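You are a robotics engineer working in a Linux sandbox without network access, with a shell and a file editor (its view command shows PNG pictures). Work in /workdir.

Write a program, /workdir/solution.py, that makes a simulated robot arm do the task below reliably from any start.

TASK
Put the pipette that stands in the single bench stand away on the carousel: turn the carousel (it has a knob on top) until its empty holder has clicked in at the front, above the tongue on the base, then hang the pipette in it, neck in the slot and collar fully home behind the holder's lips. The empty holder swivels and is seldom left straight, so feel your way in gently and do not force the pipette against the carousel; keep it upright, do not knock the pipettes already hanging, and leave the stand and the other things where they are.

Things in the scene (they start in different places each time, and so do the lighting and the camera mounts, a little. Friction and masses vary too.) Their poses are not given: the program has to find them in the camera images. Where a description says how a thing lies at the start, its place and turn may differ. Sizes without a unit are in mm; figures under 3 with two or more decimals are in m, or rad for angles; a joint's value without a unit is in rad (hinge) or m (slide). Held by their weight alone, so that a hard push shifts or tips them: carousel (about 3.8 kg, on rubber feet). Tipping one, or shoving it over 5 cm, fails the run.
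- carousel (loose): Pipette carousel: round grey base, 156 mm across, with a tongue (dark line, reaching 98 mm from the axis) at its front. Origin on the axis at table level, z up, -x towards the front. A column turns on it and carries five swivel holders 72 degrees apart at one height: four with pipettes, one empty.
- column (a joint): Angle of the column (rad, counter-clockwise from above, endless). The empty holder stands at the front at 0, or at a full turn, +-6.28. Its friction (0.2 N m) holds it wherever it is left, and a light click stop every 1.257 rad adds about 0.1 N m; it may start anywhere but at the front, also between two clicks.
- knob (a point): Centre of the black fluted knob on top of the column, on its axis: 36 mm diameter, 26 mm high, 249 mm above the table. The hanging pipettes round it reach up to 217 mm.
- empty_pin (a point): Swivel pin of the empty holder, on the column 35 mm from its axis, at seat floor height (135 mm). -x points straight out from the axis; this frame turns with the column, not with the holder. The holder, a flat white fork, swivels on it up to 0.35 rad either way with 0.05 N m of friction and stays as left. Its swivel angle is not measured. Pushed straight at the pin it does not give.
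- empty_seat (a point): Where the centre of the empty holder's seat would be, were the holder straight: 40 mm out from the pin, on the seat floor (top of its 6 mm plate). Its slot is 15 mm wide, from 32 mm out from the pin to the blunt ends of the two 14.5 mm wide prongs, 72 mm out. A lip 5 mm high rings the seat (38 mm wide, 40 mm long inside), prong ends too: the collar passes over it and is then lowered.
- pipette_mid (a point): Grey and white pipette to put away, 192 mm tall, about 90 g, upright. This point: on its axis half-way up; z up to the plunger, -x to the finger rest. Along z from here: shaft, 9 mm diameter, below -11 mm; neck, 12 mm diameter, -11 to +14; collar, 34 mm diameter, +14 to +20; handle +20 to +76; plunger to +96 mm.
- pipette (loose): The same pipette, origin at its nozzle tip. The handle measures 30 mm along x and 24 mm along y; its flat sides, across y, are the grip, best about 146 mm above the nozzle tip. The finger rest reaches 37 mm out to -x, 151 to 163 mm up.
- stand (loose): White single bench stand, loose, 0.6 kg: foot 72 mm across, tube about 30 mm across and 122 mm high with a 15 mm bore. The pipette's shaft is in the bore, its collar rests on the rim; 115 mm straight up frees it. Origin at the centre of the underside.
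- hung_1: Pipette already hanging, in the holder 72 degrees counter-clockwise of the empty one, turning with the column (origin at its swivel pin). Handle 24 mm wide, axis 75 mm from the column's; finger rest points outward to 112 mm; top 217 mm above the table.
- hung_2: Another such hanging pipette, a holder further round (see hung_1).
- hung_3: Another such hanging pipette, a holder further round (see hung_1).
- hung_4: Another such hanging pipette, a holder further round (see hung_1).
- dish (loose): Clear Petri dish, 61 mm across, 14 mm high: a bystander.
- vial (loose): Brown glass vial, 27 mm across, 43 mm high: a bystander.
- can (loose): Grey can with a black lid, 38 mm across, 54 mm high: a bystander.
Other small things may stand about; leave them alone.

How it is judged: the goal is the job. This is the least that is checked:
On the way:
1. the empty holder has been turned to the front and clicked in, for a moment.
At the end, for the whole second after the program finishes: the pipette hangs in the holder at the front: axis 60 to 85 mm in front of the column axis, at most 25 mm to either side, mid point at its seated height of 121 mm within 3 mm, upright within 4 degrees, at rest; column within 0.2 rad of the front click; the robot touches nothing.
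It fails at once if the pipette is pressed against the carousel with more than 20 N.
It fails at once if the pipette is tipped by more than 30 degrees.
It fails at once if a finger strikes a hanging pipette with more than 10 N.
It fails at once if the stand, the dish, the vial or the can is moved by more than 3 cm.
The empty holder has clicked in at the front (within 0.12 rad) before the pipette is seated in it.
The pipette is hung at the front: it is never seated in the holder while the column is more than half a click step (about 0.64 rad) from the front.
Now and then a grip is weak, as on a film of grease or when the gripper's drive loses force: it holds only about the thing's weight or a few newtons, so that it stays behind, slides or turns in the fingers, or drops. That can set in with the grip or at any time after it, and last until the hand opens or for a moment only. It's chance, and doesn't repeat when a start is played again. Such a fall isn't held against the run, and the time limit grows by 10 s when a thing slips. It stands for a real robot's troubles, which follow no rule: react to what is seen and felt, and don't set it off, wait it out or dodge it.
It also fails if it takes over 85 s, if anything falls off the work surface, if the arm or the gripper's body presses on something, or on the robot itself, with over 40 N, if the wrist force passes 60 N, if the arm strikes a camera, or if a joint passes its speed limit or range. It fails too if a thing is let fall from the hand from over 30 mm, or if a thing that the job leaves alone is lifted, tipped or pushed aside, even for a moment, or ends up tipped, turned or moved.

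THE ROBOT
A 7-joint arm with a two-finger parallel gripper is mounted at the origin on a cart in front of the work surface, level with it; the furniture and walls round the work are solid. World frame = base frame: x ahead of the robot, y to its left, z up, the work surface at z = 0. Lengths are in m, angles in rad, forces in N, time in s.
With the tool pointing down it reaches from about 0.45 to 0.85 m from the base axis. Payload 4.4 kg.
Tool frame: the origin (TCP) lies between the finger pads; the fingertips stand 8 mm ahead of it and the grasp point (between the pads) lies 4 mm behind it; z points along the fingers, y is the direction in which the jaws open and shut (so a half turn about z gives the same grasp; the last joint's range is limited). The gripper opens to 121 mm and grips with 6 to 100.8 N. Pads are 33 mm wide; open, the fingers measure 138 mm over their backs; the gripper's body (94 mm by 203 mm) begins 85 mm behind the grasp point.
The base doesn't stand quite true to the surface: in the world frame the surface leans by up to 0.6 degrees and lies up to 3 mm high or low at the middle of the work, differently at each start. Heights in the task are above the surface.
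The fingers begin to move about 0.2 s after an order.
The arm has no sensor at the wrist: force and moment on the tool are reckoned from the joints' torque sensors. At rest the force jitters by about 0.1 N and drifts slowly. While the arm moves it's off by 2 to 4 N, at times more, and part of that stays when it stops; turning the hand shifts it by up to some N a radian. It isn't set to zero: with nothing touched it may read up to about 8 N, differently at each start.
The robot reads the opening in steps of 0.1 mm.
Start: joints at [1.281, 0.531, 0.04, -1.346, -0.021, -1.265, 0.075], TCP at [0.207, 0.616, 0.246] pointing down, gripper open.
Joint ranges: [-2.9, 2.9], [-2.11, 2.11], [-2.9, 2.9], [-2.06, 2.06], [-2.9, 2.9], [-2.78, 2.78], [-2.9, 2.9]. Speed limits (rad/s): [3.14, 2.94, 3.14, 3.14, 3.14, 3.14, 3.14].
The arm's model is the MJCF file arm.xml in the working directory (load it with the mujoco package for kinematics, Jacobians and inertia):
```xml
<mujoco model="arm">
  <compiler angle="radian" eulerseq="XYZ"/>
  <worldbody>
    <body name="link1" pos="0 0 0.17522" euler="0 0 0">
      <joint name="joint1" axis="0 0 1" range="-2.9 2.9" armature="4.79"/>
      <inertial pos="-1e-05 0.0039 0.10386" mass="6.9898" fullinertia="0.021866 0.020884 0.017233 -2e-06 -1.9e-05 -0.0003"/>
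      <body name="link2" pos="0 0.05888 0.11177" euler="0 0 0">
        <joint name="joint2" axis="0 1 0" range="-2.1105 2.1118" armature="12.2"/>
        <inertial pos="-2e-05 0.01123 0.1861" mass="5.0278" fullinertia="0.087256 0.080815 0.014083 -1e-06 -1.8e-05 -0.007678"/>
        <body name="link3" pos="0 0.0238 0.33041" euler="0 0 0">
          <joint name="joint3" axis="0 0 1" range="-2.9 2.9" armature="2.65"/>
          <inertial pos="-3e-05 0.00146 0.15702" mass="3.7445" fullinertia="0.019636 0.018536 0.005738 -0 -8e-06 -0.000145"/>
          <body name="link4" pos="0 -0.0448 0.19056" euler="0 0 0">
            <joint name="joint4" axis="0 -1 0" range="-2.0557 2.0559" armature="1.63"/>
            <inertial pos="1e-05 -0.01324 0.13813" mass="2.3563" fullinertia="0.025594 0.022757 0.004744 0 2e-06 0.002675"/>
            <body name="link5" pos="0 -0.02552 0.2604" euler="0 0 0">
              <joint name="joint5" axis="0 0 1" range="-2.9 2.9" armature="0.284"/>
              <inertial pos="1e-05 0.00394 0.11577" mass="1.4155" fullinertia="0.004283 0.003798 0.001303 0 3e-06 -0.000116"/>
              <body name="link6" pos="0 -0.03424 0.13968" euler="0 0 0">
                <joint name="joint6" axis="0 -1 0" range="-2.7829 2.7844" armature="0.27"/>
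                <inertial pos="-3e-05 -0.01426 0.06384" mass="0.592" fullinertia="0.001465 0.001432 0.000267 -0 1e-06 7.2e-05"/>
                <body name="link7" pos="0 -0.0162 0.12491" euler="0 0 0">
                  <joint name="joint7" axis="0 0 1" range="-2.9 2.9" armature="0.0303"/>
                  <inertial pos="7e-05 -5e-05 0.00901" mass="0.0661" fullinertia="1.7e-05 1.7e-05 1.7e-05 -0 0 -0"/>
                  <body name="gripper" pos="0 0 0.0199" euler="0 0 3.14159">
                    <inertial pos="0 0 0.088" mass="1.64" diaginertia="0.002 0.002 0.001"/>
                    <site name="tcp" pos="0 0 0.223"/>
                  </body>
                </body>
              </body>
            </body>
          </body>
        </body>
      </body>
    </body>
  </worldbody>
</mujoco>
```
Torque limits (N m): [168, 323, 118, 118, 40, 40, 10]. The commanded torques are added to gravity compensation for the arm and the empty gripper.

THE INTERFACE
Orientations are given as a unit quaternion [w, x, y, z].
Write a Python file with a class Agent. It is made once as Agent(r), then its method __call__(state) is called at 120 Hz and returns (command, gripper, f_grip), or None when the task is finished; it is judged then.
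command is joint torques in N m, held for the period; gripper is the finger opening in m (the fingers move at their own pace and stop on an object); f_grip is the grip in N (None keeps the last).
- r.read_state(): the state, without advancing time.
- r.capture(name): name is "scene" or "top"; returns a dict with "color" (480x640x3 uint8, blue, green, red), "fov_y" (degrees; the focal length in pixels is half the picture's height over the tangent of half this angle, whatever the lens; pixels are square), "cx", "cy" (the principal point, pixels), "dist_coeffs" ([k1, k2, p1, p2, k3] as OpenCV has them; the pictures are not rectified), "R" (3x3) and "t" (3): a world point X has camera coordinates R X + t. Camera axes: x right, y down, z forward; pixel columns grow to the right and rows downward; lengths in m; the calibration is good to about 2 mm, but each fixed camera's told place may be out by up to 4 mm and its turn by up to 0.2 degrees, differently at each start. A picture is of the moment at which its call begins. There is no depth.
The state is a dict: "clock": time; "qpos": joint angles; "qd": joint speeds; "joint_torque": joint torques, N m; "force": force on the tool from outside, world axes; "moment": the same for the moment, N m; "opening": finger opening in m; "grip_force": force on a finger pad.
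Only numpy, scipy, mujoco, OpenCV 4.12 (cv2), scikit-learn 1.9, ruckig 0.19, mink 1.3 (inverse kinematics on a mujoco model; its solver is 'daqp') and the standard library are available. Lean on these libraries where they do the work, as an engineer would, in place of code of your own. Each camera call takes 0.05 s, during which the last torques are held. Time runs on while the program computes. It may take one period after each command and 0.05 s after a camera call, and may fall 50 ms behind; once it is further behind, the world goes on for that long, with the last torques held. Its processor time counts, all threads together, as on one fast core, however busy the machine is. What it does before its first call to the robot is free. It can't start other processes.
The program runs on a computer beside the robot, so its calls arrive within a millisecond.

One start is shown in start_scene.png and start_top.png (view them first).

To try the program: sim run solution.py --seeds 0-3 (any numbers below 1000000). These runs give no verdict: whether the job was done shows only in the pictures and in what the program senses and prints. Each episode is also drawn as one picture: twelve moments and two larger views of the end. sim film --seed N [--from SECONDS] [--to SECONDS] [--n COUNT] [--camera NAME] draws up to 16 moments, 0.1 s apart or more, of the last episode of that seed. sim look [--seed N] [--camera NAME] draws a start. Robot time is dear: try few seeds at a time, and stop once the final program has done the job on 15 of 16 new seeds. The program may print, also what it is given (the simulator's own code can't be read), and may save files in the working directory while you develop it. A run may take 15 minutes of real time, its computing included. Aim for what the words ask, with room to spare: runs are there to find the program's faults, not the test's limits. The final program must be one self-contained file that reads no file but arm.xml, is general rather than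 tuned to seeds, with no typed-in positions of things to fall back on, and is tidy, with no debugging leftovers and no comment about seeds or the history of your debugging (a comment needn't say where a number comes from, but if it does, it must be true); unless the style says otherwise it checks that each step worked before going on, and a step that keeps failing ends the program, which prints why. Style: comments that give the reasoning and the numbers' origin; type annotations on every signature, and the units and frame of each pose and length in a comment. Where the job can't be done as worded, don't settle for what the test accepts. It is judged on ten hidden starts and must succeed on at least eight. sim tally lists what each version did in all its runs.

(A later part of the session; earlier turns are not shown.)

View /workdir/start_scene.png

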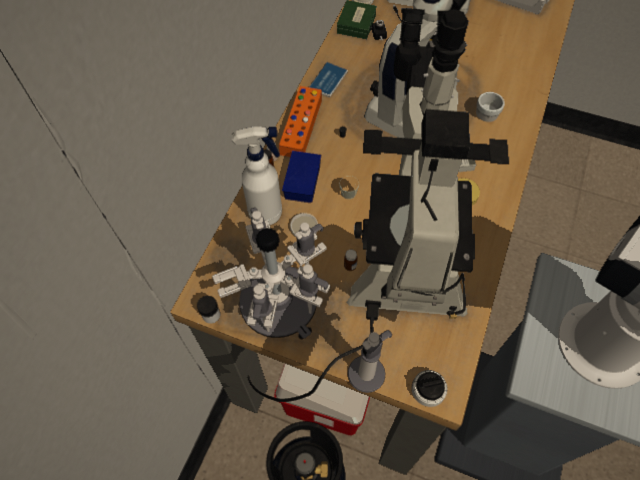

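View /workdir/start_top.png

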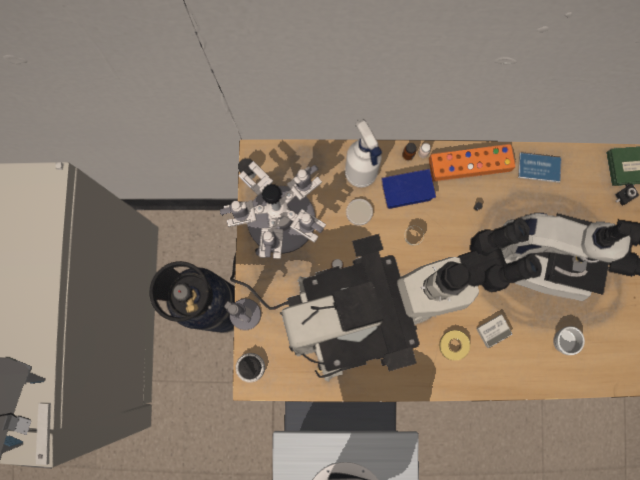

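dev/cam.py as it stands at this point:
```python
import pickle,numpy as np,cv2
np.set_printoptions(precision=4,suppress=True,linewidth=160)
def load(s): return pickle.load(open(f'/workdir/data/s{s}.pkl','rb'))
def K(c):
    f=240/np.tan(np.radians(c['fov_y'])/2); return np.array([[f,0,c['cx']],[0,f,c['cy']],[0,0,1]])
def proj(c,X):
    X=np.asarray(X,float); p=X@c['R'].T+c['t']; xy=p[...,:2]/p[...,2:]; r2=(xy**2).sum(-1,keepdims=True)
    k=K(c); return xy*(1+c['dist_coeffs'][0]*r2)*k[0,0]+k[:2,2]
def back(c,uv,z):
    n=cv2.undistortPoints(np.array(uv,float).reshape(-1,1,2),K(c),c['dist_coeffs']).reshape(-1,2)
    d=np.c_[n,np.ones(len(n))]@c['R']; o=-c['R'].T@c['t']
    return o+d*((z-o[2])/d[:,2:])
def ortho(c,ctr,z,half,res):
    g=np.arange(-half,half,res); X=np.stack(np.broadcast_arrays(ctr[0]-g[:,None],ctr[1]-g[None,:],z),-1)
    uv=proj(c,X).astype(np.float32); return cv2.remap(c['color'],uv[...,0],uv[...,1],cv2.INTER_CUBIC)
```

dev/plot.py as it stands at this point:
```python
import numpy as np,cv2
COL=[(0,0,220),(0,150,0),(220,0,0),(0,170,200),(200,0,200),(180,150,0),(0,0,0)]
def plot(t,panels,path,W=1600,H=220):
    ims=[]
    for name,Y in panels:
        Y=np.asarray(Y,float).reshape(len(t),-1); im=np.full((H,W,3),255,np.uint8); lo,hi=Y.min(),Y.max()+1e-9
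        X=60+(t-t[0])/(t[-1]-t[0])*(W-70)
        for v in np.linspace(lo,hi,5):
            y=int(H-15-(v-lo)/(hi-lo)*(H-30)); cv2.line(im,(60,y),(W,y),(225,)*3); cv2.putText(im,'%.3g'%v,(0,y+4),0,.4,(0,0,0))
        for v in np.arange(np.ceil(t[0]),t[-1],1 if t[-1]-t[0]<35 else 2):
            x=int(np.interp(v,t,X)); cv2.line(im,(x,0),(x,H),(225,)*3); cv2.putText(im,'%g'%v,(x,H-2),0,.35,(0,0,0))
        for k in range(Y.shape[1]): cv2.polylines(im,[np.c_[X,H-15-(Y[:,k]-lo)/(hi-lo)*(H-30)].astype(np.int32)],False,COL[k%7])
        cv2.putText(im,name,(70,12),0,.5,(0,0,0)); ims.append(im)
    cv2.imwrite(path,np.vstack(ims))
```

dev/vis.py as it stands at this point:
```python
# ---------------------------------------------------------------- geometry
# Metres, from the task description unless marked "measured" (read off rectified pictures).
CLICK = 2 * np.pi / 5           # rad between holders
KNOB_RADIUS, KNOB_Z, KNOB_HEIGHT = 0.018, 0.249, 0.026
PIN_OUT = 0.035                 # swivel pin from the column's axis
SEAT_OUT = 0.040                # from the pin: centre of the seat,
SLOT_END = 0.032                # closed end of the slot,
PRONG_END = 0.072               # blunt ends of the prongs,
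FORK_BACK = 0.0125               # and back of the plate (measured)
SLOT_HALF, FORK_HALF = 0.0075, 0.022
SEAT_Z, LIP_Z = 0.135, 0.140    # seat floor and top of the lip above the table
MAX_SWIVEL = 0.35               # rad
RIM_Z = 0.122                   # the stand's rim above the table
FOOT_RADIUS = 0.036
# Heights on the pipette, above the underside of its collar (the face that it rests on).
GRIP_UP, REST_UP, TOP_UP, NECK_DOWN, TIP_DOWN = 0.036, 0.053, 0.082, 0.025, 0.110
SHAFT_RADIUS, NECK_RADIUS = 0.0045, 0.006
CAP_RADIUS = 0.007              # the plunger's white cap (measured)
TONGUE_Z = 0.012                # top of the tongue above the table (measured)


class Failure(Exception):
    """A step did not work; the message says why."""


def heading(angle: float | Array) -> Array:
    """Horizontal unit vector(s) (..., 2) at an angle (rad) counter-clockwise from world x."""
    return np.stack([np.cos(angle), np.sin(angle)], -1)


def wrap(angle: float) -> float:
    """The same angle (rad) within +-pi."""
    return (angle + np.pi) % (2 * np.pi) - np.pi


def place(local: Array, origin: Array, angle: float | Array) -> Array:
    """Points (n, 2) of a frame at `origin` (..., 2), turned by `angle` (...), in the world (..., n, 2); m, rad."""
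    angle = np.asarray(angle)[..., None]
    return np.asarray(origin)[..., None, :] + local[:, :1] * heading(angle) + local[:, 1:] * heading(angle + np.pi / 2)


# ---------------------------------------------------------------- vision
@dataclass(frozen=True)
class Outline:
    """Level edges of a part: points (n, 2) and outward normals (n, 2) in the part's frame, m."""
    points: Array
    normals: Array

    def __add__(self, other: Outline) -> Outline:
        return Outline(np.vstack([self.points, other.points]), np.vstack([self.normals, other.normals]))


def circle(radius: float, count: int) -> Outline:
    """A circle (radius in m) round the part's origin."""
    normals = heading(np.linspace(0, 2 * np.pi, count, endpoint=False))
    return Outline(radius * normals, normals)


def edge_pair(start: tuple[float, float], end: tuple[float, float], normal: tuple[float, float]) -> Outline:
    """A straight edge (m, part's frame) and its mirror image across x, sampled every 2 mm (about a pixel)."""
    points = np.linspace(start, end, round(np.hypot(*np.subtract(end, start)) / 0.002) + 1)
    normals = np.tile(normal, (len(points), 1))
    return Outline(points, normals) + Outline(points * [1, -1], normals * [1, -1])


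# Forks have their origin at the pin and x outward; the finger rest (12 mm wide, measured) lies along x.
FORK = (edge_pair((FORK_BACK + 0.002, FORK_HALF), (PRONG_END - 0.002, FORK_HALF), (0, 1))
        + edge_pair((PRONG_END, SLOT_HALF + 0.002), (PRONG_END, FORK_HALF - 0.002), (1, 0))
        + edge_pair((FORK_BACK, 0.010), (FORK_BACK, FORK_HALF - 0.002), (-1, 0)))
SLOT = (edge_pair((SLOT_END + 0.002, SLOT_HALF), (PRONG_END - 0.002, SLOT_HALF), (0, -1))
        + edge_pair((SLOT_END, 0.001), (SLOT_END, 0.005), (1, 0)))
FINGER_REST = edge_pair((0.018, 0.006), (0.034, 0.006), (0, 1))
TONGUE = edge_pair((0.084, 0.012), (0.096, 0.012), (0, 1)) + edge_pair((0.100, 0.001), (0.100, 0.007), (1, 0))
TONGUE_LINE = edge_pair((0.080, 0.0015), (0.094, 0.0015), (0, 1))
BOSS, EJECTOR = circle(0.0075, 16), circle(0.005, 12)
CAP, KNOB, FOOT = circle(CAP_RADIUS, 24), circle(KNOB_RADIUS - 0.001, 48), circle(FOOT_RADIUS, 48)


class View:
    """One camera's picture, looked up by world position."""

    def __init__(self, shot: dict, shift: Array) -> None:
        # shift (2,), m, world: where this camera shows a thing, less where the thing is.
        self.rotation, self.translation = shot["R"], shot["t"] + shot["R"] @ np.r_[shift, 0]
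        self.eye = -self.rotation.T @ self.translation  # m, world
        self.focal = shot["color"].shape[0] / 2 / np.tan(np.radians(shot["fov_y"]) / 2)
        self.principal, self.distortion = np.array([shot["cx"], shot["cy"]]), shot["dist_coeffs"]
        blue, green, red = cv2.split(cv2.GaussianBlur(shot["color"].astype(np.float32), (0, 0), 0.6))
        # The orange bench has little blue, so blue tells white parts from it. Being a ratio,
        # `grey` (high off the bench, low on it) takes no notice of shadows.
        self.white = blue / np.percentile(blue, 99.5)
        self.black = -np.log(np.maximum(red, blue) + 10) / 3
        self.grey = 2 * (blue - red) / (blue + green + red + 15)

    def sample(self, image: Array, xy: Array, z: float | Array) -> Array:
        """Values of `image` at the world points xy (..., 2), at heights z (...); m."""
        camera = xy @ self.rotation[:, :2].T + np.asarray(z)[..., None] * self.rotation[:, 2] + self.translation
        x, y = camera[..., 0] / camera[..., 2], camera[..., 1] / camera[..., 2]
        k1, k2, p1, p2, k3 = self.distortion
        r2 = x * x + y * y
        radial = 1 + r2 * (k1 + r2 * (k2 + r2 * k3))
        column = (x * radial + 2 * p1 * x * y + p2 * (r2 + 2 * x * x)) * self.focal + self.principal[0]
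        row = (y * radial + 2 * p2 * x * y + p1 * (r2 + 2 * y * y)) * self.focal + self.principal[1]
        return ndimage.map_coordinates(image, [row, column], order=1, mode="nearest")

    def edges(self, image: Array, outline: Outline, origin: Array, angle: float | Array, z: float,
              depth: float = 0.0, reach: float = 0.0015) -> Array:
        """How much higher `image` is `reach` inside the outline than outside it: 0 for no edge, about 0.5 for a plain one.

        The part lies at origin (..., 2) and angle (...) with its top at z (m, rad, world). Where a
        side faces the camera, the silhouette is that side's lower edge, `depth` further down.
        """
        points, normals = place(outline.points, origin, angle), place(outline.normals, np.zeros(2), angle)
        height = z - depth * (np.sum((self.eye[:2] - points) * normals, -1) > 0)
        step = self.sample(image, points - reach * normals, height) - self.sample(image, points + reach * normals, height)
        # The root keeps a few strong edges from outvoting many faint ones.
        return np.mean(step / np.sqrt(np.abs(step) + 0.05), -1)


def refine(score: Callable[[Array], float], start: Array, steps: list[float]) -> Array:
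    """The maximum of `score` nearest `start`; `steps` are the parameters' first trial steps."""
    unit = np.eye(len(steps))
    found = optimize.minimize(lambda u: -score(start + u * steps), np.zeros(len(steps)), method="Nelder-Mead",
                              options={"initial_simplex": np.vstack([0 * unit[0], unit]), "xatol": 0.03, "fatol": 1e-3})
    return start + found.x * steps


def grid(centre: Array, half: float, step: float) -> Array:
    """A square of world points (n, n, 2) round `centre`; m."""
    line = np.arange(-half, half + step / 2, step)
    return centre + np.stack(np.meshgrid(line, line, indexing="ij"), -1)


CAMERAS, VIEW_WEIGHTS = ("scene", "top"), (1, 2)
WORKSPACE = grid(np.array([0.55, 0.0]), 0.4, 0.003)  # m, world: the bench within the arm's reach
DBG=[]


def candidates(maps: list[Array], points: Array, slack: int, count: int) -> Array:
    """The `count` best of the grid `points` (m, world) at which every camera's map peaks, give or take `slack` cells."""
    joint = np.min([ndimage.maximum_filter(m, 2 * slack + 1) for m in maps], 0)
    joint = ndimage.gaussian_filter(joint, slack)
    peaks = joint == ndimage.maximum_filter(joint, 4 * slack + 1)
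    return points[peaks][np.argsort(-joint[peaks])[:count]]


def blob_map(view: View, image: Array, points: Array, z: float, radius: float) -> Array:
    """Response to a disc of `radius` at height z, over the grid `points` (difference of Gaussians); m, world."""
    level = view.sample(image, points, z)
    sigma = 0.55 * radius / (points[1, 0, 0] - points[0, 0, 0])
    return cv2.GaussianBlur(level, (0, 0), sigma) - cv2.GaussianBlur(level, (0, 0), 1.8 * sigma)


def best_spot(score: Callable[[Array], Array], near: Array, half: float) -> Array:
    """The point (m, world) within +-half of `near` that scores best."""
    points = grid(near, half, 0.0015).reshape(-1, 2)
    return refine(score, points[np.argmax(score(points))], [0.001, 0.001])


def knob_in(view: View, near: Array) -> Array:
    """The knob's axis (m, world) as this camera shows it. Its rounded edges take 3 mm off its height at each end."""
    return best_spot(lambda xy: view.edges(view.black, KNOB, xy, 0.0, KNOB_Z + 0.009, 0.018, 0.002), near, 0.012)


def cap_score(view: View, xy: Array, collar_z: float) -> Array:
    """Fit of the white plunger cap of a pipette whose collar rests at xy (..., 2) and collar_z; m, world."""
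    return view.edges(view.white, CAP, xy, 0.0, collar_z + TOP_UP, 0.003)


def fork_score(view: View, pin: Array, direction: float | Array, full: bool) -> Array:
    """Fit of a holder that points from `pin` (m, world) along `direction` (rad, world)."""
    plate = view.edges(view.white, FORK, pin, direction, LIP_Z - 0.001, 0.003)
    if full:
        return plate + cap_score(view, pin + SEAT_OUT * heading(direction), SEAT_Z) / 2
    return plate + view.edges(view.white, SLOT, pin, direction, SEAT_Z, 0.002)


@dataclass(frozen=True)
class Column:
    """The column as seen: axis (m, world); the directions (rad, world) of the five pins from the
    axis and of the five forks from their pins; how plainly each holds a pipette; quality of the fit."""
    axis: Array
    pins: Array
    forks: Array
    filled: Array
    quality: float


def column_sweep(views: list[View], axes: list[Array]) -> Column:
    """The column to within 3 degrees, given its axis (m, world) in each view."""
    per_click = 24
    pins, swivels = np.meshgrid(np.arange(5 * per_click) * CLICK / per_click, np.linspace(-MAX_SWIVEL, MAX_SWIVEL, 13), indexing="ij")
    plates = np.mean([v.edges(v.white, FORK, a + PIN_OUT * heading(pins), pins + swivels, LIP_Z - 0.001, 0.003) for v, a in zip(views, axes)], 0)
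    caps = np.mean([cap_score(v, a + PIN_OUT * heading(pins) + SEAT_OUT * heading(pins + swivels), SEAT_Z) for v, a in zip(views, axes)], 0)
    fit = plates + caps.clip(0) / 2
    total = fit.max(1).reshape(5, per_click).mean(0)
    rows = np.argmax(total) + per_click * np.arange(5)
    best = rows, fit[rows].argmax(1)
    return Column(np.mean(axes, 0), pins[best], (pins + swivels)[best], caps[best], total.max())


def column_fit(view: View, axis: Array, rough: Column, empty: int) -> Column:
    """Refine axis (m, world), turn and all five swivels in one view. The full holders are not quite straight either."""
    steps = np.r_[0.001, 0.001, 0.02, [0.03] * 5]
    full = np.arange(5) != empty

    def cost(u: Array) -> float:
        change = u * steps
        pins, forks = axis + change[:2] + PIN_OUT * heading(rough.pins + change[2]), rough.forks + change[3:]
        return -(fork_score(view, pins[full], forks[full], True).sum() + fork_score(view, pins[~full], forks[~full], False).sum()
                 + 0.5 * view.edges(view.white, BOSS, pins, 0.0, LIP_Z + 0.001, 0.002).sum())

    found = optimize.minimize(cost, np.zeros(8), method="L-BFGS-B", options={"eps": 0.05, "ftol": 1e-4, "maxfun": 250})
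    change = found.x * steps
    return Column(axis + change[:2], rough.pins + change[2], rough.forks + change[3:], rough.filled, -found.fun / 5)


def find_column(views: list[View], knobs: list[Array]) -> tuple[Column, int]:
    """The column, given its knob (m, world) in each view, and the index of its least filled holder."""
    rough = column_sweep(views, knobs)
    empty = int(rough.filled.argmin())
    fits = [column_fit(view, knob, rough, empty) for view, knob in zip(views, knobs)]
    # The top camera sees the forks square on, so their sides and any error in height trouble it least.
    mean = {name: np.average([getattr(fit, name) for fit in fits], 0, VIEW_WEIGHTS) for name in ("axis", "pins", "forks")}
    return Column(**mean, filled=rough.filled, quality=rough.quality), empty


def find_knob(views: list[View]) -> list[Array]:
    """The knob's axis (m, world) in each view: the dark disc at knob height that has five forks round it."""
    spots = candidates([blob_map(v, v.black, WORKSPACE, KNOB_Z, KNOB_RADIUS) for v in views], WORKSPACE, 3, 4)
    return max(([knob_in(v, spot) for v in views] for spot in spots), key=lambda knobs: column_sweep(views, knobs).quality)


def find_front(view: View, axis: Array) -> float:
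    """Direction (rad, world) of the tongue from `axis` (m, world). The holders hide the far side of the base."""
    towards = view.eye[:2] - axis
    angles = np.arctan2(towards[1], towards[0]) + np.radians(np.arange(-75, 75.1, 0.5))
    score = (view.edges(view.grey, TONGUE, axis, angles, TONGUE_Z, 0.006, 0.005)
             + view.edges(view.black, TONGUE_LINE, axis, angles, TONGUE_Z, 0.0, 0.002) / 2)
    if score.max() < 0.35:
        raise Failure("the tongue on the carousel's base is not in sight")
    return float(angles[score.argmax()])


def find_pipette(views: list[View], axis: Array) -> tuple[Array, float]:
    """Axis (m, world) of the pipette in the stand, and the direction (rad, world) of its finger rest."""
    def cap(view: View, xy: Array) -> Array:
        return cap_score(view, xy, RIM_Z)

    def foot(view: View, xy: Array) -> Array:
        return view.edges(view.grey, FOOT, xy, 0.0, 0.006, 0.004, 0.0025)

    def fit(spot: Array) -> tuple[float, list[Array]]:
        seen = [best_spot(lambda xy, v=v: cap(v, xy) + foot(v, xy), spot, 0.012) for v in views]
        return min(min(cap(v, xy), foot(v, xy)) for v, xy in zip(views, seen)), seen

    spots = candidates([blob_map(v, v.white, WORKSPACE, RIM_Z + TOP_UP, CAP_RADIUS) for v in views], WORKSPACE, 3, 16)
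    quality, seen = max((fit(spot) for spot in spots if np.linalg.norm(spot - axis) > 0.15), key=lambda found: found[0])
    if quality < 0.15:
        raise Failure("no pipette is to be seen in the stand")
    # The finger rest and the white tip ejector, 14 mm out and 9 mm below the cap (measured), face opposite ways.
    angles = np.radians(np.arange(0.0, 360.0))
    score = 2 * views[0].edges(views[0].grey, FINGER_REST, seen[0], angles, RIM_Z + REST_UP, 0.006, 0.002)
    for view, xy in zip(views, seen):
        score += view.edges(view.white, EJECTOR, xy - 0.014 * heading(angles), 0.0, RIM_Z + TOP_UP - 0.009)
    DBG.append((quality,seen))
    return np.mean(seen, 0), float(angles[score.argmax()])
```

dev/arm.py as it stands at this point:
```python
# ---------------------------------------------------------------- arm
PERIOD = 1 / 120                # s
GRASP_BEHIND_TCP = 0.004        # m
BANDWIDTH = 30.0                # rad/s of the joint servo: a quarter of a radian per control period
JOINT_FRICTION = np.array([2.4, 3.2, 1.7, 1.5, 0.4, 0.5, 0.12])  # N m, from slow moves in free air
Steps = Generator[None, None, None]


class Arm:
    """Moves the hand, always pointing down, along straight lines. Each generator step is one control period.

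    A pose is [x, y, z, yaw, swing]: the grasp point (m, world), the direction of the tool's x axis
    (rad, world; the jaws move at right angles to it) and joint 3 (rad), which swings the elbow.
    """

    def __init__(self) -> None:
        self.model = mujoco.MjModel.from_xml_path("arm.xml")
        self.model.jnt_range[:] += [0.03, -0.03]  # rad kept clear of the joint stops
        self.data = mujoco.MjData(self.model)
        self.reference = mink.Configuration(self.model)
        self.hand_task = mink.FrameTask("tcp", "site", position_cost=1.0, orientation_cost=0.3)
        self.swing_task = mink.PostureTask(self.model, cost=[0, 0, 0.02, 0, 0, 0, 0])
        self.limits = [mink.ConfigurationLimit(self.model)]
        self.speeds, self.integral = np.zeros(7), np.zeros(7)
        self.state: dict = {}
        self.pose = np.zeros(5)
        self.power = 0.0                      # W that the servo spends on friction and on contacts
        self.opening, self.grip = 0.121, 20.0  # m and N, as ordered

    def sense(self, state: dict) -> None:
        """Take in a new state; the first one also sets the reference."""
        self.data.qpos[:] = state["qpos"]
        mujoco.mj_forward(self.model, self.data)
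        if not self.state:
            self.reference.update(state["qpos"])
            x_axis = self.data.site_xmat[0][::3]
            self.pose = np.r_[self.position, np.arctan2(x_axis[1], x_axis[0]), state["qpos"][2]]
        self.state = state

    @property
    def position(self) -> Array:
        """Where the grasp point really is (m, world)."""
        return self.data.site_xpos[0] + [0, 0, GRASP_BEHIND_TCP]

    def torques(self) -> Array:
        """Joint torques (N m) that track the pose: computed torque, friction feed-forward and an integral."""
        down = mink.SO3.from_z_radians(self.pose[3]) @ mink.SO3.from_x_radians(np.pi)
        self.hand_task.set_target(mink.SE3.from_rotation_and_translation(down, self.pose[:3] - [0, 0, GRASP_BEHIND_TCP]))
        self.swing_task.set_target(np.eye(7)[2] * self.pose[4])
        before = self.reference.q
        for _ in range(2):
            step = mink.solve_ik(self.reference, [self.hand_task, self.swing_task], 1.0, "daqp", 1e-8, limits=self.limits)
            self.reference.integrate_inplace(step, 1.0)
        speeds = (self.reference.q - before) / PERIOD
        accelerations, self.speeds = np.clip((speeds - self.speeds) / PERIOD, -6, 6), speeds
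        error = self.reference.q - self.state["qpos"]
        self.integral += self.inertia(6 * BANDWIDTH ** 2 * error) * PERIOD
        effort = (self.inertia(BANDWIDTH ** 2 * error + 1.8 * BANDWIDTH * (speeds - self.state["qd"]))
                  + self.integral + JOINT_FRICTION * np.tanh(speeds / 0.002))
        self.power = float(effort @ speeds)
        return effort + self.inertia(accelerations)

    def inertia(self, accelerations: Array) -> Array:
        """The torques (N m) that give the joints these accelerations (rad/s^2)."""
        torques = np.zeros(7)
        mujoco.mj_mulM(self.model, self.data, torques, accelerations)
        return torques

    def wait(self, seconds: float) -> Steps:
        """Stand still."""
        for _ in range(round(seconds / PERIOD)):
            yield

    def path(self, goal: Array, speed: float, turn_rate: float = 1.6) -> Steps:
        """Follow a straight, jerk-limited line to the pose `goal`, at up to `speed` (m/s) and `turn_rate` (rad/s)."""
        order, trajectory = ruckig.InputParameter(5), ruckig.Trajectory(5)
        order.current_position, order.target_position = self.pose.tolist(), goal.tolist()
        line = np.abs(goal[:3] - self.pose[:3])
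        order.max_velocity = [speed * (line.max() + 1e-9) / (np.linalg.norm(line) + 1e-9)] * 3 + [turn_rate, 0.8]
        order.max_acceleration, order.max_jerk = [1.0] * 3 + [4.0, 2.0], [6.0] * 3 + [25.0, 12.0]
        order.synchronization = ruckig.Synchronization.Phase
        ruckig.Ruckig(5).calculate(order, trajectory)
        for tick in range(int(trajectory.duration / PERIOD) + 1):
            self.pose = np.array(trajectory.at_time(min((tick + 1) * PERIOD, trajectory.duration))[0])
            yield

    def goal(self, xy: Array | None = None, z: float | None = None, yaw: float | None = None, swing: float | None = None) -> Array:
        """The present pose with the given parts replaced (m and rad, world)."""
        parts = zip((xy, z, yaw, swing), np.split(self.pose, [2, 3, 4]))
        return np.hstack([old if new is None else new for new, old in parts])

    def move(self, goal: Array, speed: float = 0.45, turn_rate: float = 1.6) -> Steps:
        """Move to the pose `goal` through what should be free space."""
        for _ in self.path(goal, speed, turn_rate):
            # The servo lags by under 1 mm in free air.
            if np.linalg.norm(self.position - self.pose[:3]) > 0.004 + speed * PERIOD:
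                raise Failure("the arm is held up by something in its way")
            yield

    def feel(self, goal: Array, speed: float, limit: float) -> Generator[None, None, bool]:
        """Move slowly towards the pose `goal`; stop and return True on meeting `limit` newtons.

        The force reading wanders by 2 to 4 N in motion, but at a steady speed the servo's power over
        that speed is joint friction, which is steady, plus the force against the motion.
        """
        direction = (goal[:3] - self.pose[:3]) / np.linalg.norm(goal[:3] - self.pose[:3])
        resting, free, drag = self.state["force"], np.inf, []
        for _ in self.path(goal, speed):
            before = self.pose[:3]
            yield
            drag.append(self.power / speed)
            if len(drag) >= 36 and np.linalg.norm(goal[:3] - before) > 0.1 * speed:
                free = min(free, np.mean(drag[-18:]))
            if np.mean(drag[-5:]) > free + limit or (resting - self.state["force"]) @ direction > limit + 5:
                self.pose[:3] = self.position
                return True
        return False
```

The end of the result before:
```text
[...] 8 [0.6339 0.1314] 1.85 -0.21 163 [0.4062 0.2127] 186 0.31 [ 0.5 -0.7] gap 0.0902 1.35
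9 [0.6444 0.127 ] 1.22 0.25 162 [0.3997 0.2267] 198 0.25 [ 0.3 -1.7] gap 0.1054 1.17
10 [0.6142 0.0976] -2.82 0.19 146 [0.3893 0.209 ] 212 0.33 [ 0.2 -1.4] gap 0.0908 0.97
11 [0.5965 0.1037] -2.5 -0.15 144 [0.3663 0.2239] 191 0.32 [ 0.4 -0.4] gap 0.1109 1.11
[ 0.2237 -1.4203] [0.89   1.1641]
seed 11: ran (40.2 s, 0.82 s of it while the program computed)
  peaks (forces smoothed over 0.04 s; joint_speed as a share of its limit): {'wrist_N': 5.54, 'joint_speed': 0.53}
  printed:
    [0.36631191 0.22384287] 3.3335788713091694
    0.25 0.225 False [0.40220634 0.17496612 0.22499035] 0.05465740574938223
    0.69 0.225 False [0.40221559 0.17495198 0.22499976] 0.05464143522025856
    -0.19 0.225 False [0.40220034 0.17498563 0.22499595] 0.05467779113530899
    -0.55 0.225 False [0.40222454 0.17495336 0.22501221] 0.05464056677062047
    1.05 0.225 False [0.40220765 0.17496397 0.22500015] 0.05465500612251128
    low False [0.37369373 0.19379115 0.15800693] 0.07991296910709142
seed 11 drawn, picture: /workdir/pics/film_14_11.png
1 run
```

```bash
cd /workdir/dev; cat > a4.py <<'E'
from cam import *
from plot import plot
import sys
L=pickle.load(open(sys.argv[1],'rb'))[0]; g=lambda k:np.array([l[k] for l in L]); t=g('clock')
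k=(t>float(sys.argv[2]))&(t<float(sys.argv[3])); v=np.linalg.norm(np.gradient(g('ref')[:,:3],axis=0)*120,axis=1)
plot(t[k],[('err mm',1e3*(g('pos')-g('ref')[:,:3])[k]),('F',g('force')[k]),('drag',np.clip(g('power')/np.maximum(v,2e-3),0,35)[k]),('I',g('I')[k]),('pos',(g('pos')-g('pos')[k][-1])[k]),('open',g('opening')[k]),('grip',g('grip_force')[k])],'../pics/p.png',H=200)
E
python a4.py ../data/probe.pkl 0 50
```

View /workdir/pics/p.png

View /workdir/pics/film_14_11.png

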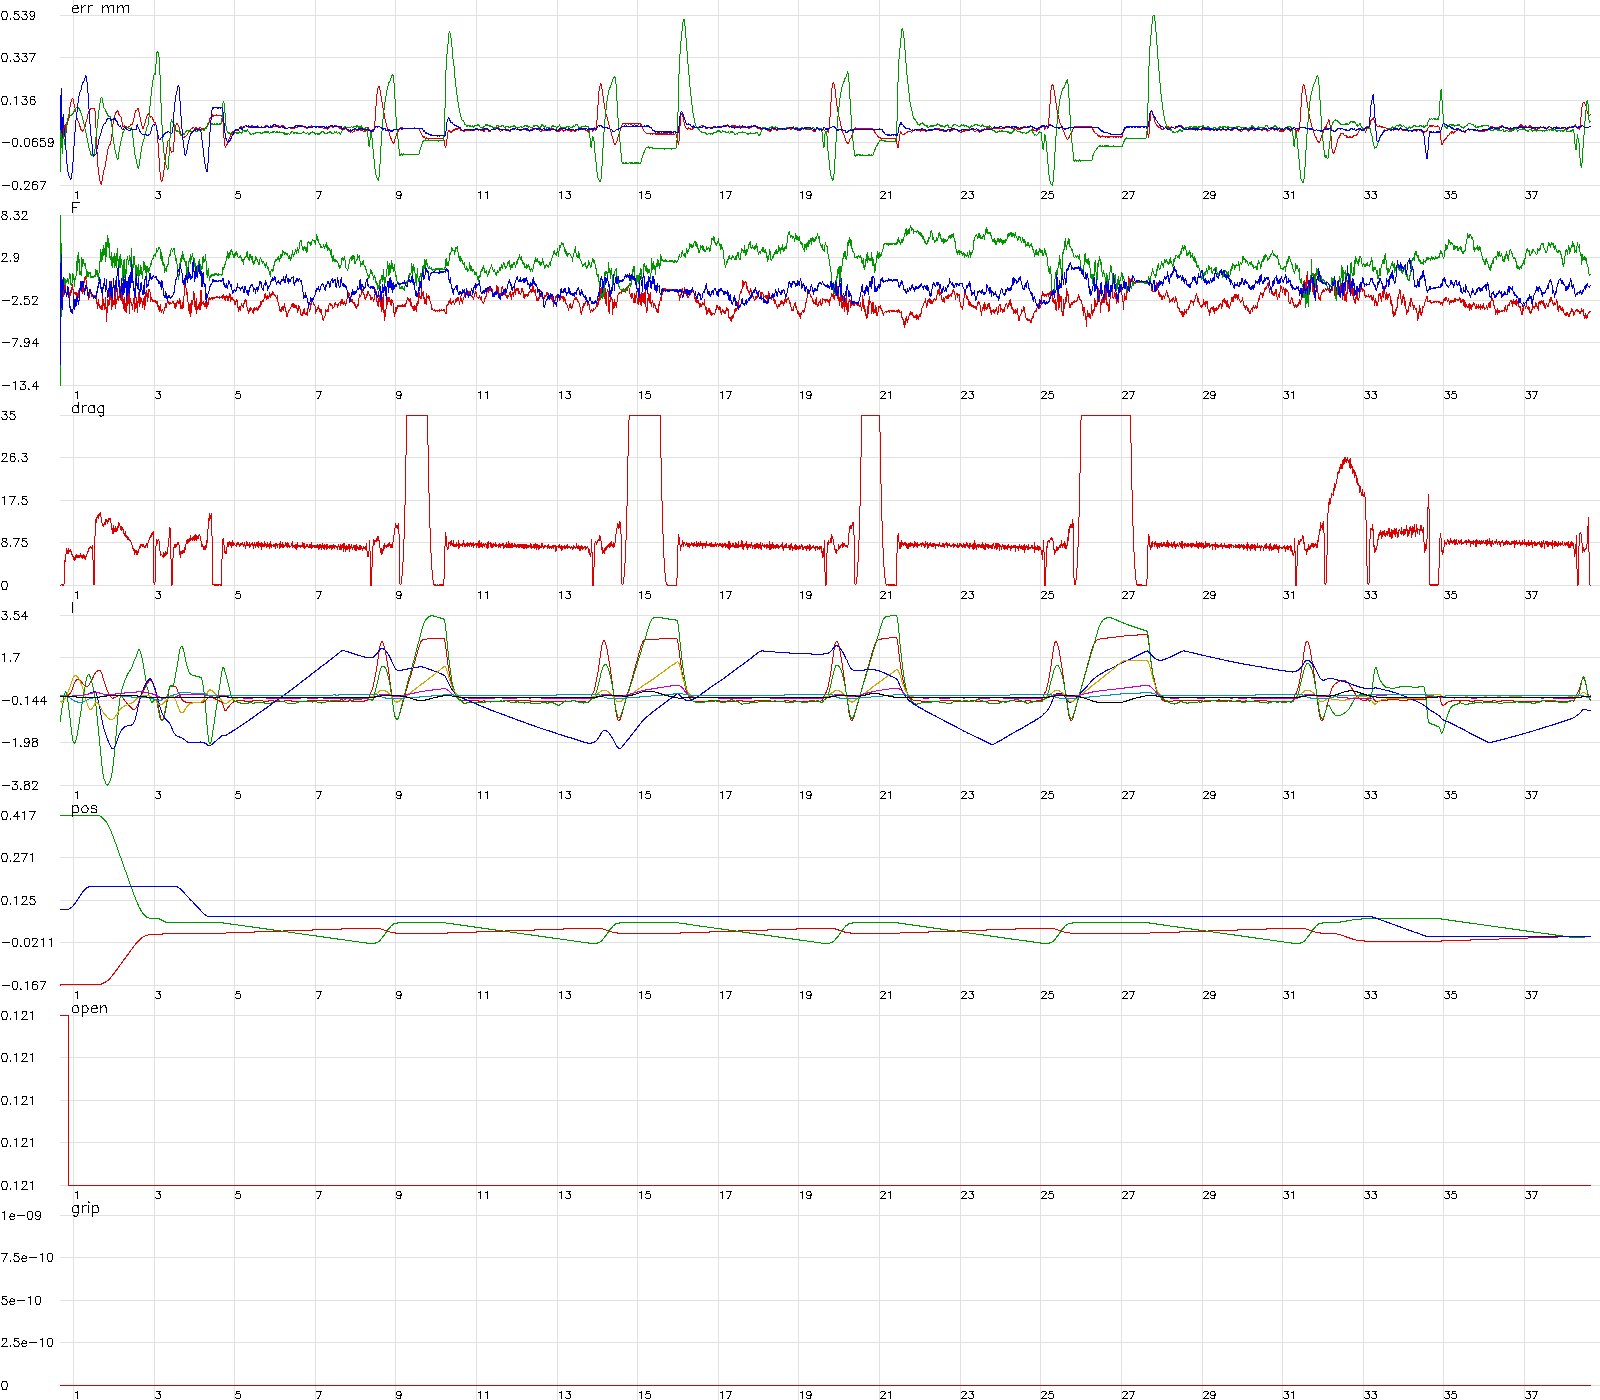

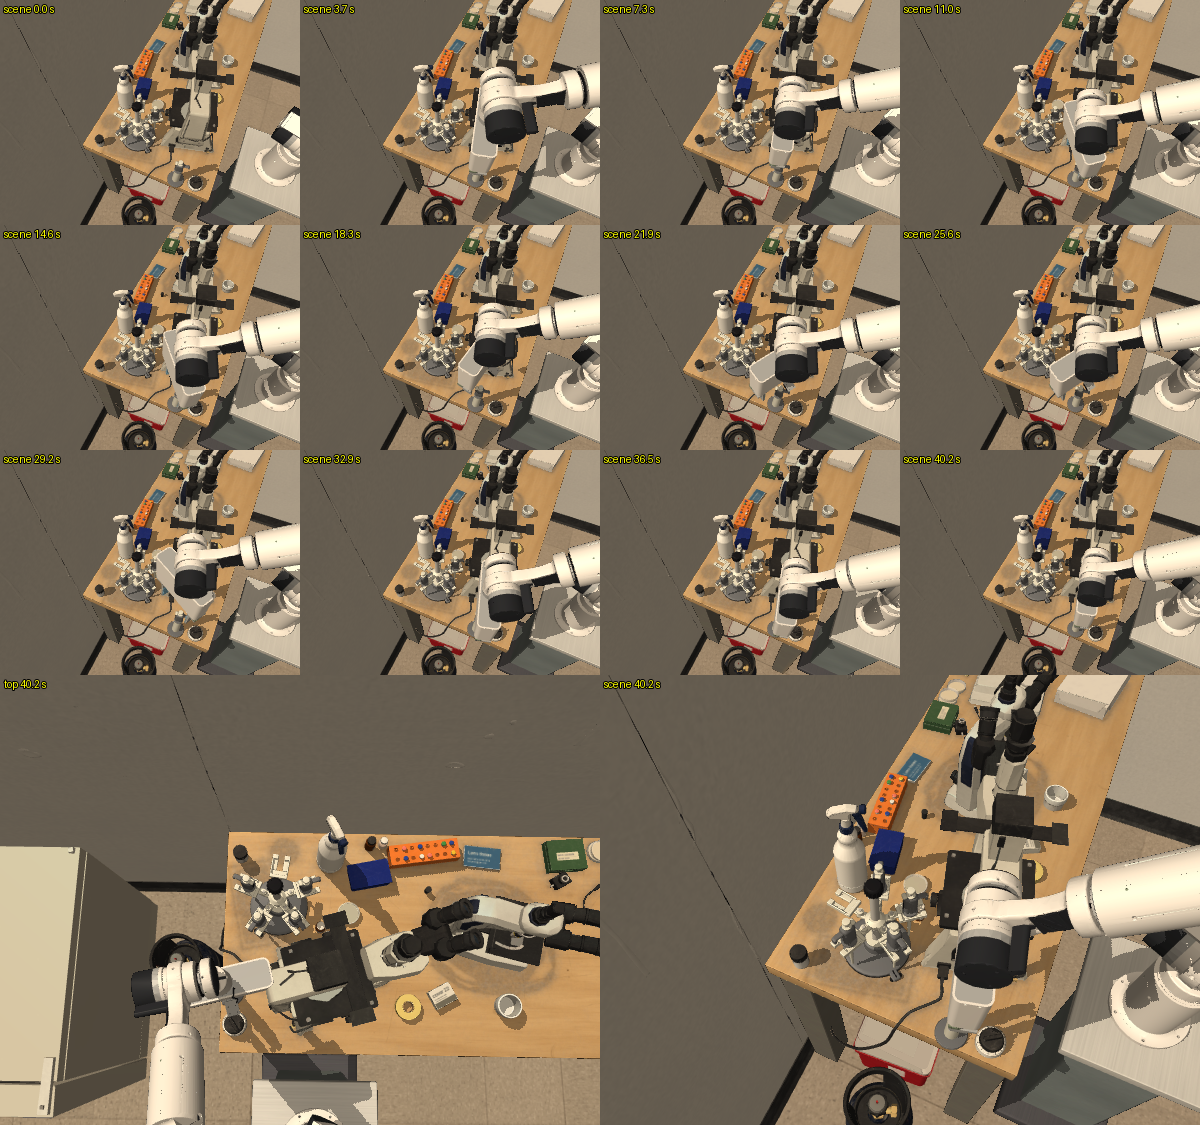

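```bash
cd /workdir; sim film --seed 11 --from 8.2 --to 40.2 --n 2 --camera top; ls -t pics | head -1
```

```text
picture: /workdir/pics/part_0_11.png
part_0_11.png
```

View /workdir/pics/part_0_11.png

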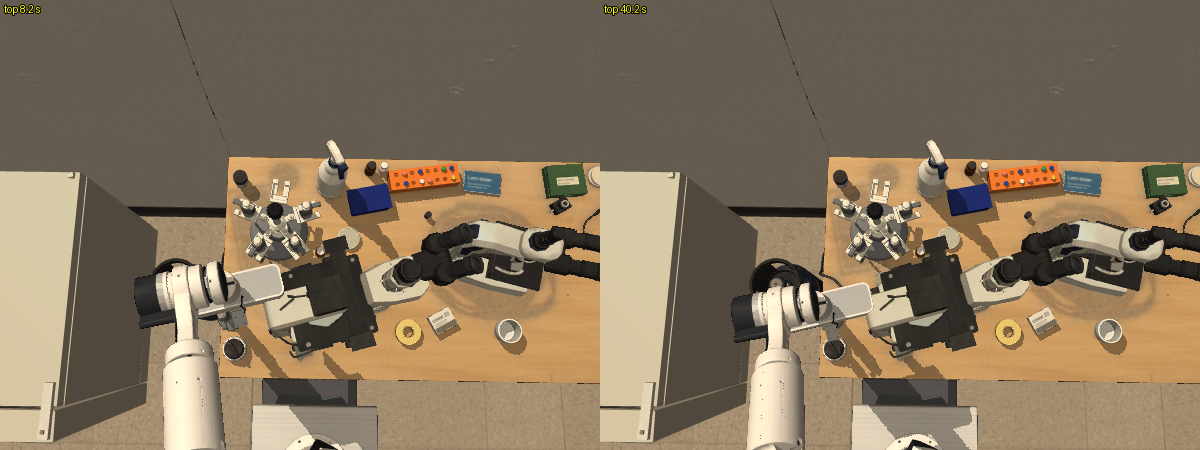

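```bash
cd /workdir; sim film --seed 11 --from 19.9 --to 25.9 --n 2 --camera top; python -c "
import cv2,glob,os
f=max(glob.glob('pics/part*'),key=os.path.getmtime); im=cv2.imread(f); print(im.shape)
cv2.imwrite('pics/o.png',cv2.resize(cv2.hconcat([im[210:400,150:350],im[210:400,750:950]]),None,fx=4,fy=4,interpolation=cv2.INTER_CUBIC))"
```

View /workdir/pics/o.png

```text
picture: /workdir/pics/part_1_11.png
(450, 1200, 3)
```

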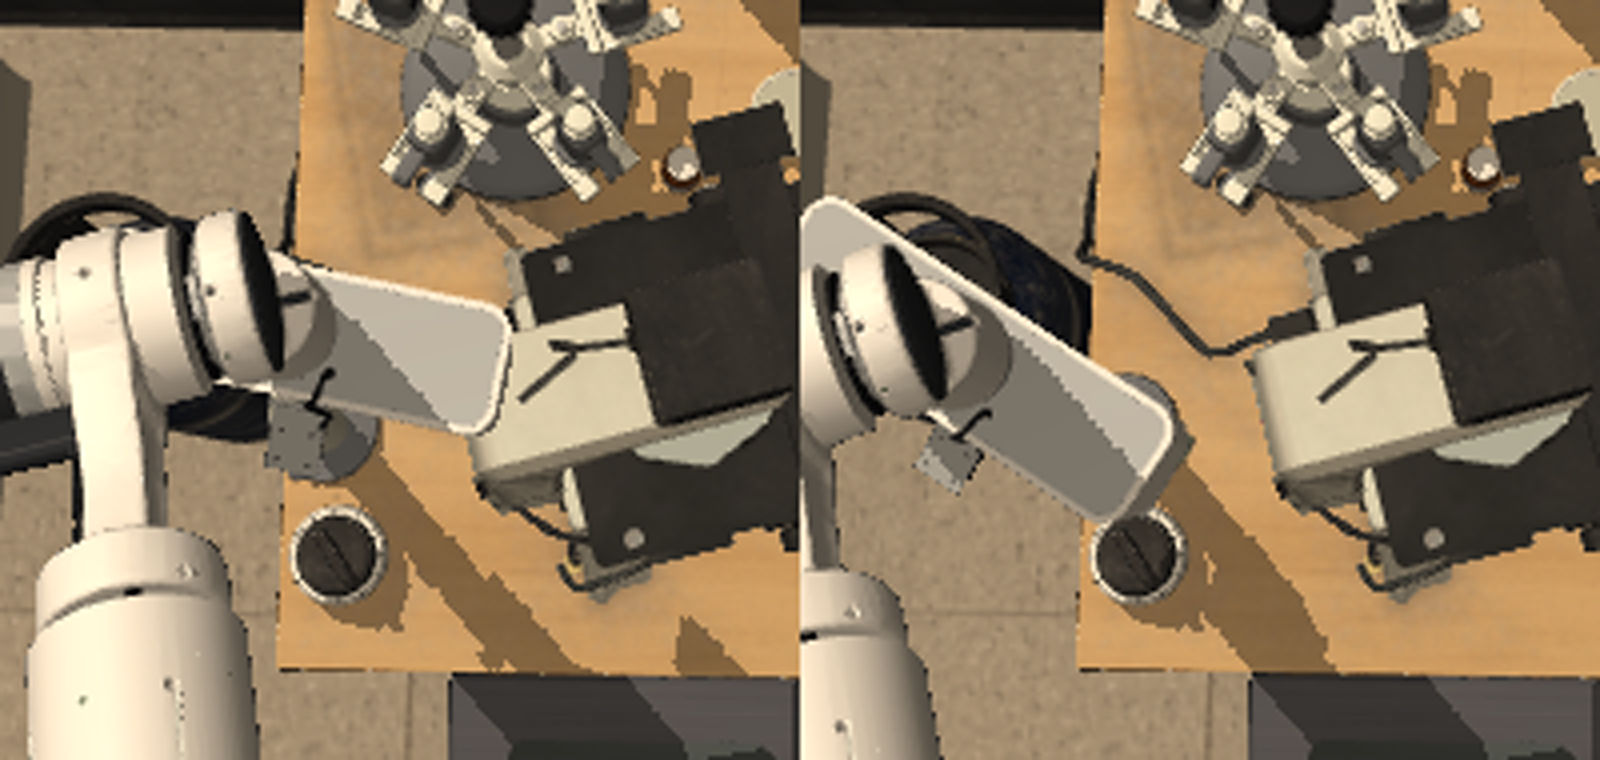

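```bash
cd /workdir/dev; python - <<'E'
v=open('vis.py').read().replace('DBG=[]\n','').replace('    DBG.append((quality,seen))\n','')
a=open('arm.py').read()
a=a.replace('''            self.pose = np.r_[self.position, np.arctan2(x_axis[1], x_axis[0]), state["qpos"][2]]
''','''            self.pose = np.r_[self.position, np.arctan2(x_axis[1], x_axis[0]), state["qpos"][2]]
            self.solve()
''')
a=a.replace('''    def torques(self) -> Array:
        """Joint torques (N m) that track the pose: computed torque, friction feed-forward and an integral."""
''','''    def solve(self) -> None:
        """Bring the joint reference to the pose."""
''').replace('''        before = self.reference.q
        for _ in range(2):''','''        for _ in range(2):''').replace('''        speeds = (self.reference.q - before)''','''
    def torques(self) -> Array:
        """Joint torques (N m) that track the pose: computed torque, friction feed-forward and an integral."""
        before = self.reference.q
        self.solve()
        speeds = (self.reference.q - before)''')
a+='''
    def spread(self, opening: float) -> Steps:
        """Bring the empty fingers to `opening` (m), letting go of whatever they hold."""
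        self.opening = opening
        for _ in self.wait(2.0):
            if abs(self.state["opening"] - opening) < 0.001:
                return
            yield
        raise Failure("the fingers do not reach the opening ordered")

    def close_on(self, width: float, grip: float) -> Generator[None, None, float]:
        """Grip a standing thing `width` wide (m) with `grip` (N) without shoving it; return the opening reached (m).

        The jaws creep in while the arm is still, when the force reading is good to 0.1 N. If one
        finger touches first, the thing's middle is half its width from that finger: the hand goes there.
        """
        jaw = heading(self.pose[3] + np.pi / 2)
        yield from self.wait(0.15)
        self.grip, pushes = 6.0, []
        while self.opening > width - 0.006:
            self.opening -= 0.012 * PERIOD
            pushes.append(self.state["force"][:2] @ jaw)
            push = np.mean(pushes[-3:]) - np.mean(pushes[:20])  # the fingers only start after 0.2 s
            if len(pushes) > 20 and abs(push) > 0.6:
                offset = np.sign(push) * max(self.state["opening"] - width, 0.0) / 2
                DEBUG('touch',round(push,2),self.state['opening'],offset)
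                yield from self.path(self.goal(xy=self.position[:2] + offset * jaw), 0.03)
                break
            yield
        self.opening = 0.0
        yield from self.wait(0.4)
        self.grip = grip
        yield from self.wait(0.4)
        DEBUG('closed',self.state['opening'],self.state['grip_force'],round(self.state["force"][:2] @ jaw-np.mean(pushes[:20]),2))
        return self.state["opening"]
'''
t='''

# ---------------------------------------------------------------- task
TRAVEL_Z = 0.33                 # m: grasp height at which a held pipette's tip is 44 mm above the holders
WORK_SWING = -0.7               # rad: elbow out to the left, off the microscope; it also shortens the least reach
HANDLE_WIDTH = 0.024            # m
CAP_WIDTH = 0.016
FINGERTIP = 0.012               # m below the grasp point
# The microscope's pillar faces the stand from 90 to 110 mm away (measured), and the hand reaches 101 mm
# along its jaws. With the jaws within 30 degrees of that face it reaches under 80 mm towards it.
PILLAR_FACE, SIDE_ON = np.radians(14), np.radians(30)  # rad, world; rad
ATTEMPTS = 3


class Agent:
    """Turns the carousel, then hangs the pipette in it."""

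    def __init__(self, r: Any) -> None:
        self.robot, self.arm = r, Arm()
        self.shots: list[dict] = []
        self.shifts = [np.zeros(2), np.zeros(2)]  # m, world: each camera's error, see View
        self.home = np.zeros(5)                   # pose at which the arm hides nothing from the cameras
        self.steps = self.job()

    def __call__(self, state: dict) -> tuple[Array, float, float] | None:
        self.arm.sense(state)
        try:
            next(self.steps)
        except StopIteration:
            return None
        except Failure as failure:
            print(f"Stopped: {failure}.")
            return None
        return self.arm.torques(), self.arm.opening, self.arm.grip

    def job(self) -> Steps:
        """The whole task."""
        self.home = self.arm.goal(z=TRAVEL_Z)
        views = self.look()
        axis, column, empty, front = yield from self.turn_to_front(views)
        yield from self.fetch(axis)
        yield from self.hang(column.axis + PIN_OUT * heading(column.pins[empty]), column.forks[empty], column.pins[empty])
        yield from self.withdraw()
        self.check_hung(axis, front)

    def look(self) -> list[View]:
        """Fresh pictures. The arm is at rest, so the torques held meanwhile keep it there."""
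        self.shots = [self.robot.capture(name) for name in CAMERAS]
        return self.views()

    def views(self) -> list[View]:
        """The latest pictures, corrected for what is known of the cameras' errors."""
        return [View(shot, shift) for shot, shift in zip(self.shots, self.shifts)]

    def withdraw(self) -> Steps:
        """Straight up, then out of the cameras' way."""
        yield from self.arm.move(self.arm.goal(z=TRAVEL_Z), 0.25)
        yield from self.arm.move(self.home)
        yield from self.arm.wait(0.15)

    def turn_to_front(self, views: list[View]) -> Generator[None, None, tuple[Array, Column, int, float]]:
        knobs = find_knob(views)
        axis = np.mean(knobs, 0)
        self.shifts = [knob - axis for knob in knobs]
        views = self.views()
        for attempt in range(ATTEMPTS + 1):
            column, empty = find_column(views, [knob_in(view, axis) for view in views])
            if column.quality < 0.25 or np.sum(column.filled > 0.25) != 4:
                raise Failure("no carousel with exactly one empty holder is to be seen")
            front = find_front(views[0], column.axis)
            turn = wrap(front - column.pins[empty])
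            DEBUG('column',column.axis,'front',front,'turn',turn,'swivel',column.forks[empty]-column.pins[empty],column.filled)
            if abs(turn) < 0.05 and attempt:
                return axis, column, empty, front
            if attempt == ATTEMPTS:
                break
            touched = yield from self.turn_knob(axis, turn, attempt == 0)
            if attempt == 0:
                DEBUG('knob touched - seen',touched-axis)
                axis, self.shifts = touched, [knob - touched for knob in knobs]
            yield from self.withdraw()
            views = self.look()
        raise Failure("the empty holder does not come to the front")

    def turn_knob(self, axis: Array, turn: float, locate: bool) -> Generator[None, None, Array]:
        arm, start = self.arm, -turn / 2
        yaws = [start + np.pi / 2 * (1 if start < 0.8 else -1), start] if locate else [start]
        arm.opening = 2 * KNOB_RADIUS + 0.020
        yield from arm.move(arm.goal(z=TRAVEL_Z))
        yield from arm.move(arm.goal(axis, yaw=yaws[0], swing=WORK_SWING))
        yield from arm.move(arm.goal(z=KNOB_Z + 0.002), 0.15)
        for yaw in yaws:
            yield from arm.spread(2 * KNOB_RADIUS + 0.018)
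            yield from arm.move(arm.goal(yaw=yaw))
            width = yield from arm.close_on(2 * KNOB_RADIUS, 50.0 if yaw == start else 6.0)
            if abs(width - 2 * KNOB_RADIUS) > 0.004:
                raise Failure("the fingers did not close on the knob")
        yield from arm.move(arm.goal(yaw=start + turn), turn_rate=1.0)
        yield from arm.spread(2 * KNOB_RADIUS + 0.020)
        return arm.pose[:2].copy()

    def fetch(self, axis: Array) -> Steps:
        arm = self.arm
        for attempt in range(ATTEMPTS):
            xy, rest = find_pipette(self.views(), axis)
            DEBUG('pipette',xy,np.degrees(rest))
            yaw = wrap(rest + np.pi)
            # Turn that brings the handle's jaw axis within SIDE_ON of the pillar's face.
            askew = wrap(2 * (yaw + np.pi / 2 - PILLAR_FACE)) / 2
            turn = np.clip(askew, -SIDE_ON, SIDE_ON) - askew
            side_on = PILLAR_FACE + np.sign(wrap(yaw + turn - PILLAR_FACE)) * np.pi / 2
            arm.opening = 0.0
            yield from arm.move(arm.goal(xy, yaw=side_on - turn / 2, swing=WORK_SWING))
            top = RIM_Z + TOP_UP
            yield from arm.move(arm.goal(z=top + FINGERTIP + 0.012), 0.25)
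            if not (yield from arm.feel(arm.goal(z=top + FINGERTIP - 0.009), 0.012, 1.5)):
                raise Failure("the pipette's cap is not where it was seen")
            top = arm.pose[2] - FINGERTIP
            DEBUG('top',top)
            yield from arm.move(arm.goal(z=top + FINGERTIP + 0.002))
            yield from arm.spread(CAP_WIDTH + 0.012)
            yield from arm.move(arm.goal(z=top + FINGERTIP - 0.007))
            yield from arm.close_on(CAP_WIDTH, 12.0)
            yield from arm.move(arm.goal(yaw=arm.pose[3] + turn), turn_rate=1.0)
            yield from arm.spread(HANDLE_WIDTH + 0.014)
            yield from arm.move(arm.goal(yaw=yaw + turn))
            self.rise = top - TOP_UP - RIM_Z
            yield from arm.move(arm.goal(z=top - TOP_UP + GRIP_UP), 0.08)
            width = yield from arm.close_on(HANDLE_WIDTH, 40.0)
            yield from arm.move(arm.goal(z=TRAVEL_Z), 0.15)
            DEBUG('lifted',arm.state['opening'],arm.state['grip_force'])
            return

    def hang(self, pin: Array, fork: float, straight: float) -> Steps:
        arm = self.arm
        seated = SEAT_Z + self.rise + GRIP_UP
        out = 0.046
        yield from arm.move(arm.goal(pin + out * heading(fork), yaw=wrap(fork + np.pi)), 0.25)
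        hit = yield from arm.feel(arm.goal(z=seated + TIP_DOWN - 0.045), 0.035, 2.0)
        DEBUG('tip',hit,arm.pose)
        swivel = wrap(fork - straight)
        side = -np.sign(swivel)
        fork += side * max(abs(swivel), 0.06)
        centre = pin + out * heading(fork)
        yield from arm.move(arm.goal(centre + side * (SLOT_HALF - SHAFT_RADIUS) * heading(fork + np.pi / 2), yaw=wrap(fork + np.pi)), 0.02)
        yield from arm.move(arm.goal(centre), 0.02)
        hit = yield from arm.feel(arm.goal(z=seated + 0.009), 0.025, 2.0)
        DEBUG('neck',hit,arm.pose)
        hit = yield from arm.feel(arm.goal(pin + 0.033 * heading(fork)), 0.008, 1.2)
        depth = (arm.pose[:2] - pin) @ heading(fork)
        DEBUG('end',hit,depth)
        yield from arm.move(arm.goal(pin + (depth + 0.0025 if hit else SEAT_OUT) * heading(fork)), 0.02)
        hit = yield from arm.feel(arm.goal(z=seated - 0.005), 0.008, 1.8)
        DEBUG('seat',hit,arm.pose[2]-seated)
        yield from arm.spread(HANDLE_WIDTH + 0.016)

    def check_hung(self, axis: Array, front: float) -> None:
        views = self.look()
        column, _ = find_column(views, [knob_in(view, axis) for view in views])
        DEBUG('final',column.filled,wrap(column.pins-front),column.forks-column.pins)
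'''
h='''"""Put the pipette away on the carousel."""
from __future__ import annotations

from collections.abc import Callable, Generator
from dataclasses import dataclass
from typing import Any

import cv2
import mink
import mujoco
import numpy as np
import ruckig
from scipy import ndimage, optimize

Array = np.ndarray

'''
open('work.py','w').write(h+v+'\n\n'+a+t)
E
cat > dbg_tail.py <<'E'

import pickle, hashlib
np.set_printoptions(precision=4,suppress=True,linewidth=200)
_A=Agent
def DEBUG(*a): print('%.1f'%CUR.arm.state['clock'],*[round(float(x),4) if isinstance(x,(float,np.floating)) else x for x in a])
class Agent(_A):
    def __init__(s,r):
        global CUR; CUR=s; super().__init__(r); s.log=[]; s.pics=[]
    def look(s,*a):
        v=super().look(*a); s.pics.append(s.shots); return v
    def __call__(s,st):
        o=super().__call__(st); a=s.arm
        if o is None:
            k=hashlib.md5(s.pics[0][1]['t'].tobytes()).hexdigest()[:6]; print('key',k)
            pickle.dump((s.log,s.pics),open(f'/workdir/data/r_{k}.pkl','wb')); return None
        s.log.append(dict(st,ref=a.pose.copy(),pos=a.position.copy(),power=a.power,I=a.integral.copy(),tau=o[0],cmd=a.opening)); return o
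E
cat work.py dbg_tail.py > run.py; cd ..; sim run dev/run.py --seeds 0
```

```text
seed 0: ran (47.88 s, 1.48 s of it while the program computed)
  peaks (forces smoothed over 0.04 s; joint_speed as a share of its limit): {'wrist_N': 6.27, 'joint_speed': 0.51}
  printed:
    0.0 column [0.6282 0.1026] front 2.4806 turn 1.6615 swivel -0.3284 [-0.0019  0.4122  0.4217  0.4643  0.3877]
    6.3 touch 0.89 0.0373 0.0007
    7.3 closed 0.0355 5.9998 1.39
    11.1 touch 0.72 0.0364 0.0002
    12.0 closed 0.0348 49.9999 -0.65
    14.5 knob touched - seen [-0.0003  0.0007]
    17.4 column [0.6279 0.1034] front 2.4895 turn 0.0078 swivel -0.3321 [0.4181 0.1395 0.4107 0.4623 0.4523]
    17.4 pipette [0.4006 0.2235] 184.0
    21.5 top 0.2076
    25.0 closed 0.0162 12.0003 -0.48
    31.4 closed 0.0239 39.994 0.3
    32.8 lifted 0.0239 39.993
    36.7 tip False [ 0.5751  0.1633  0.2396 -0.992  -0.7   ]
    40.4 neck False [ 0.5639  0.153   0.1836 -0.6599 -0.7   ]
    41.3 end True 0.0392
    42.7 seat True -0.0002
    46.1 final [0.4183 0.3894 0.4112 0.4627 0.4514] [-1.2675 -0.0109  1.2458  2.5024 -2.5241] [ 0.0043  0.0069  0.0567 -0.0861  0.076 ]
    key 2a5e27
seed 0 drawn, picture: /workdir/pics/film_15_0.png
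1 run
```

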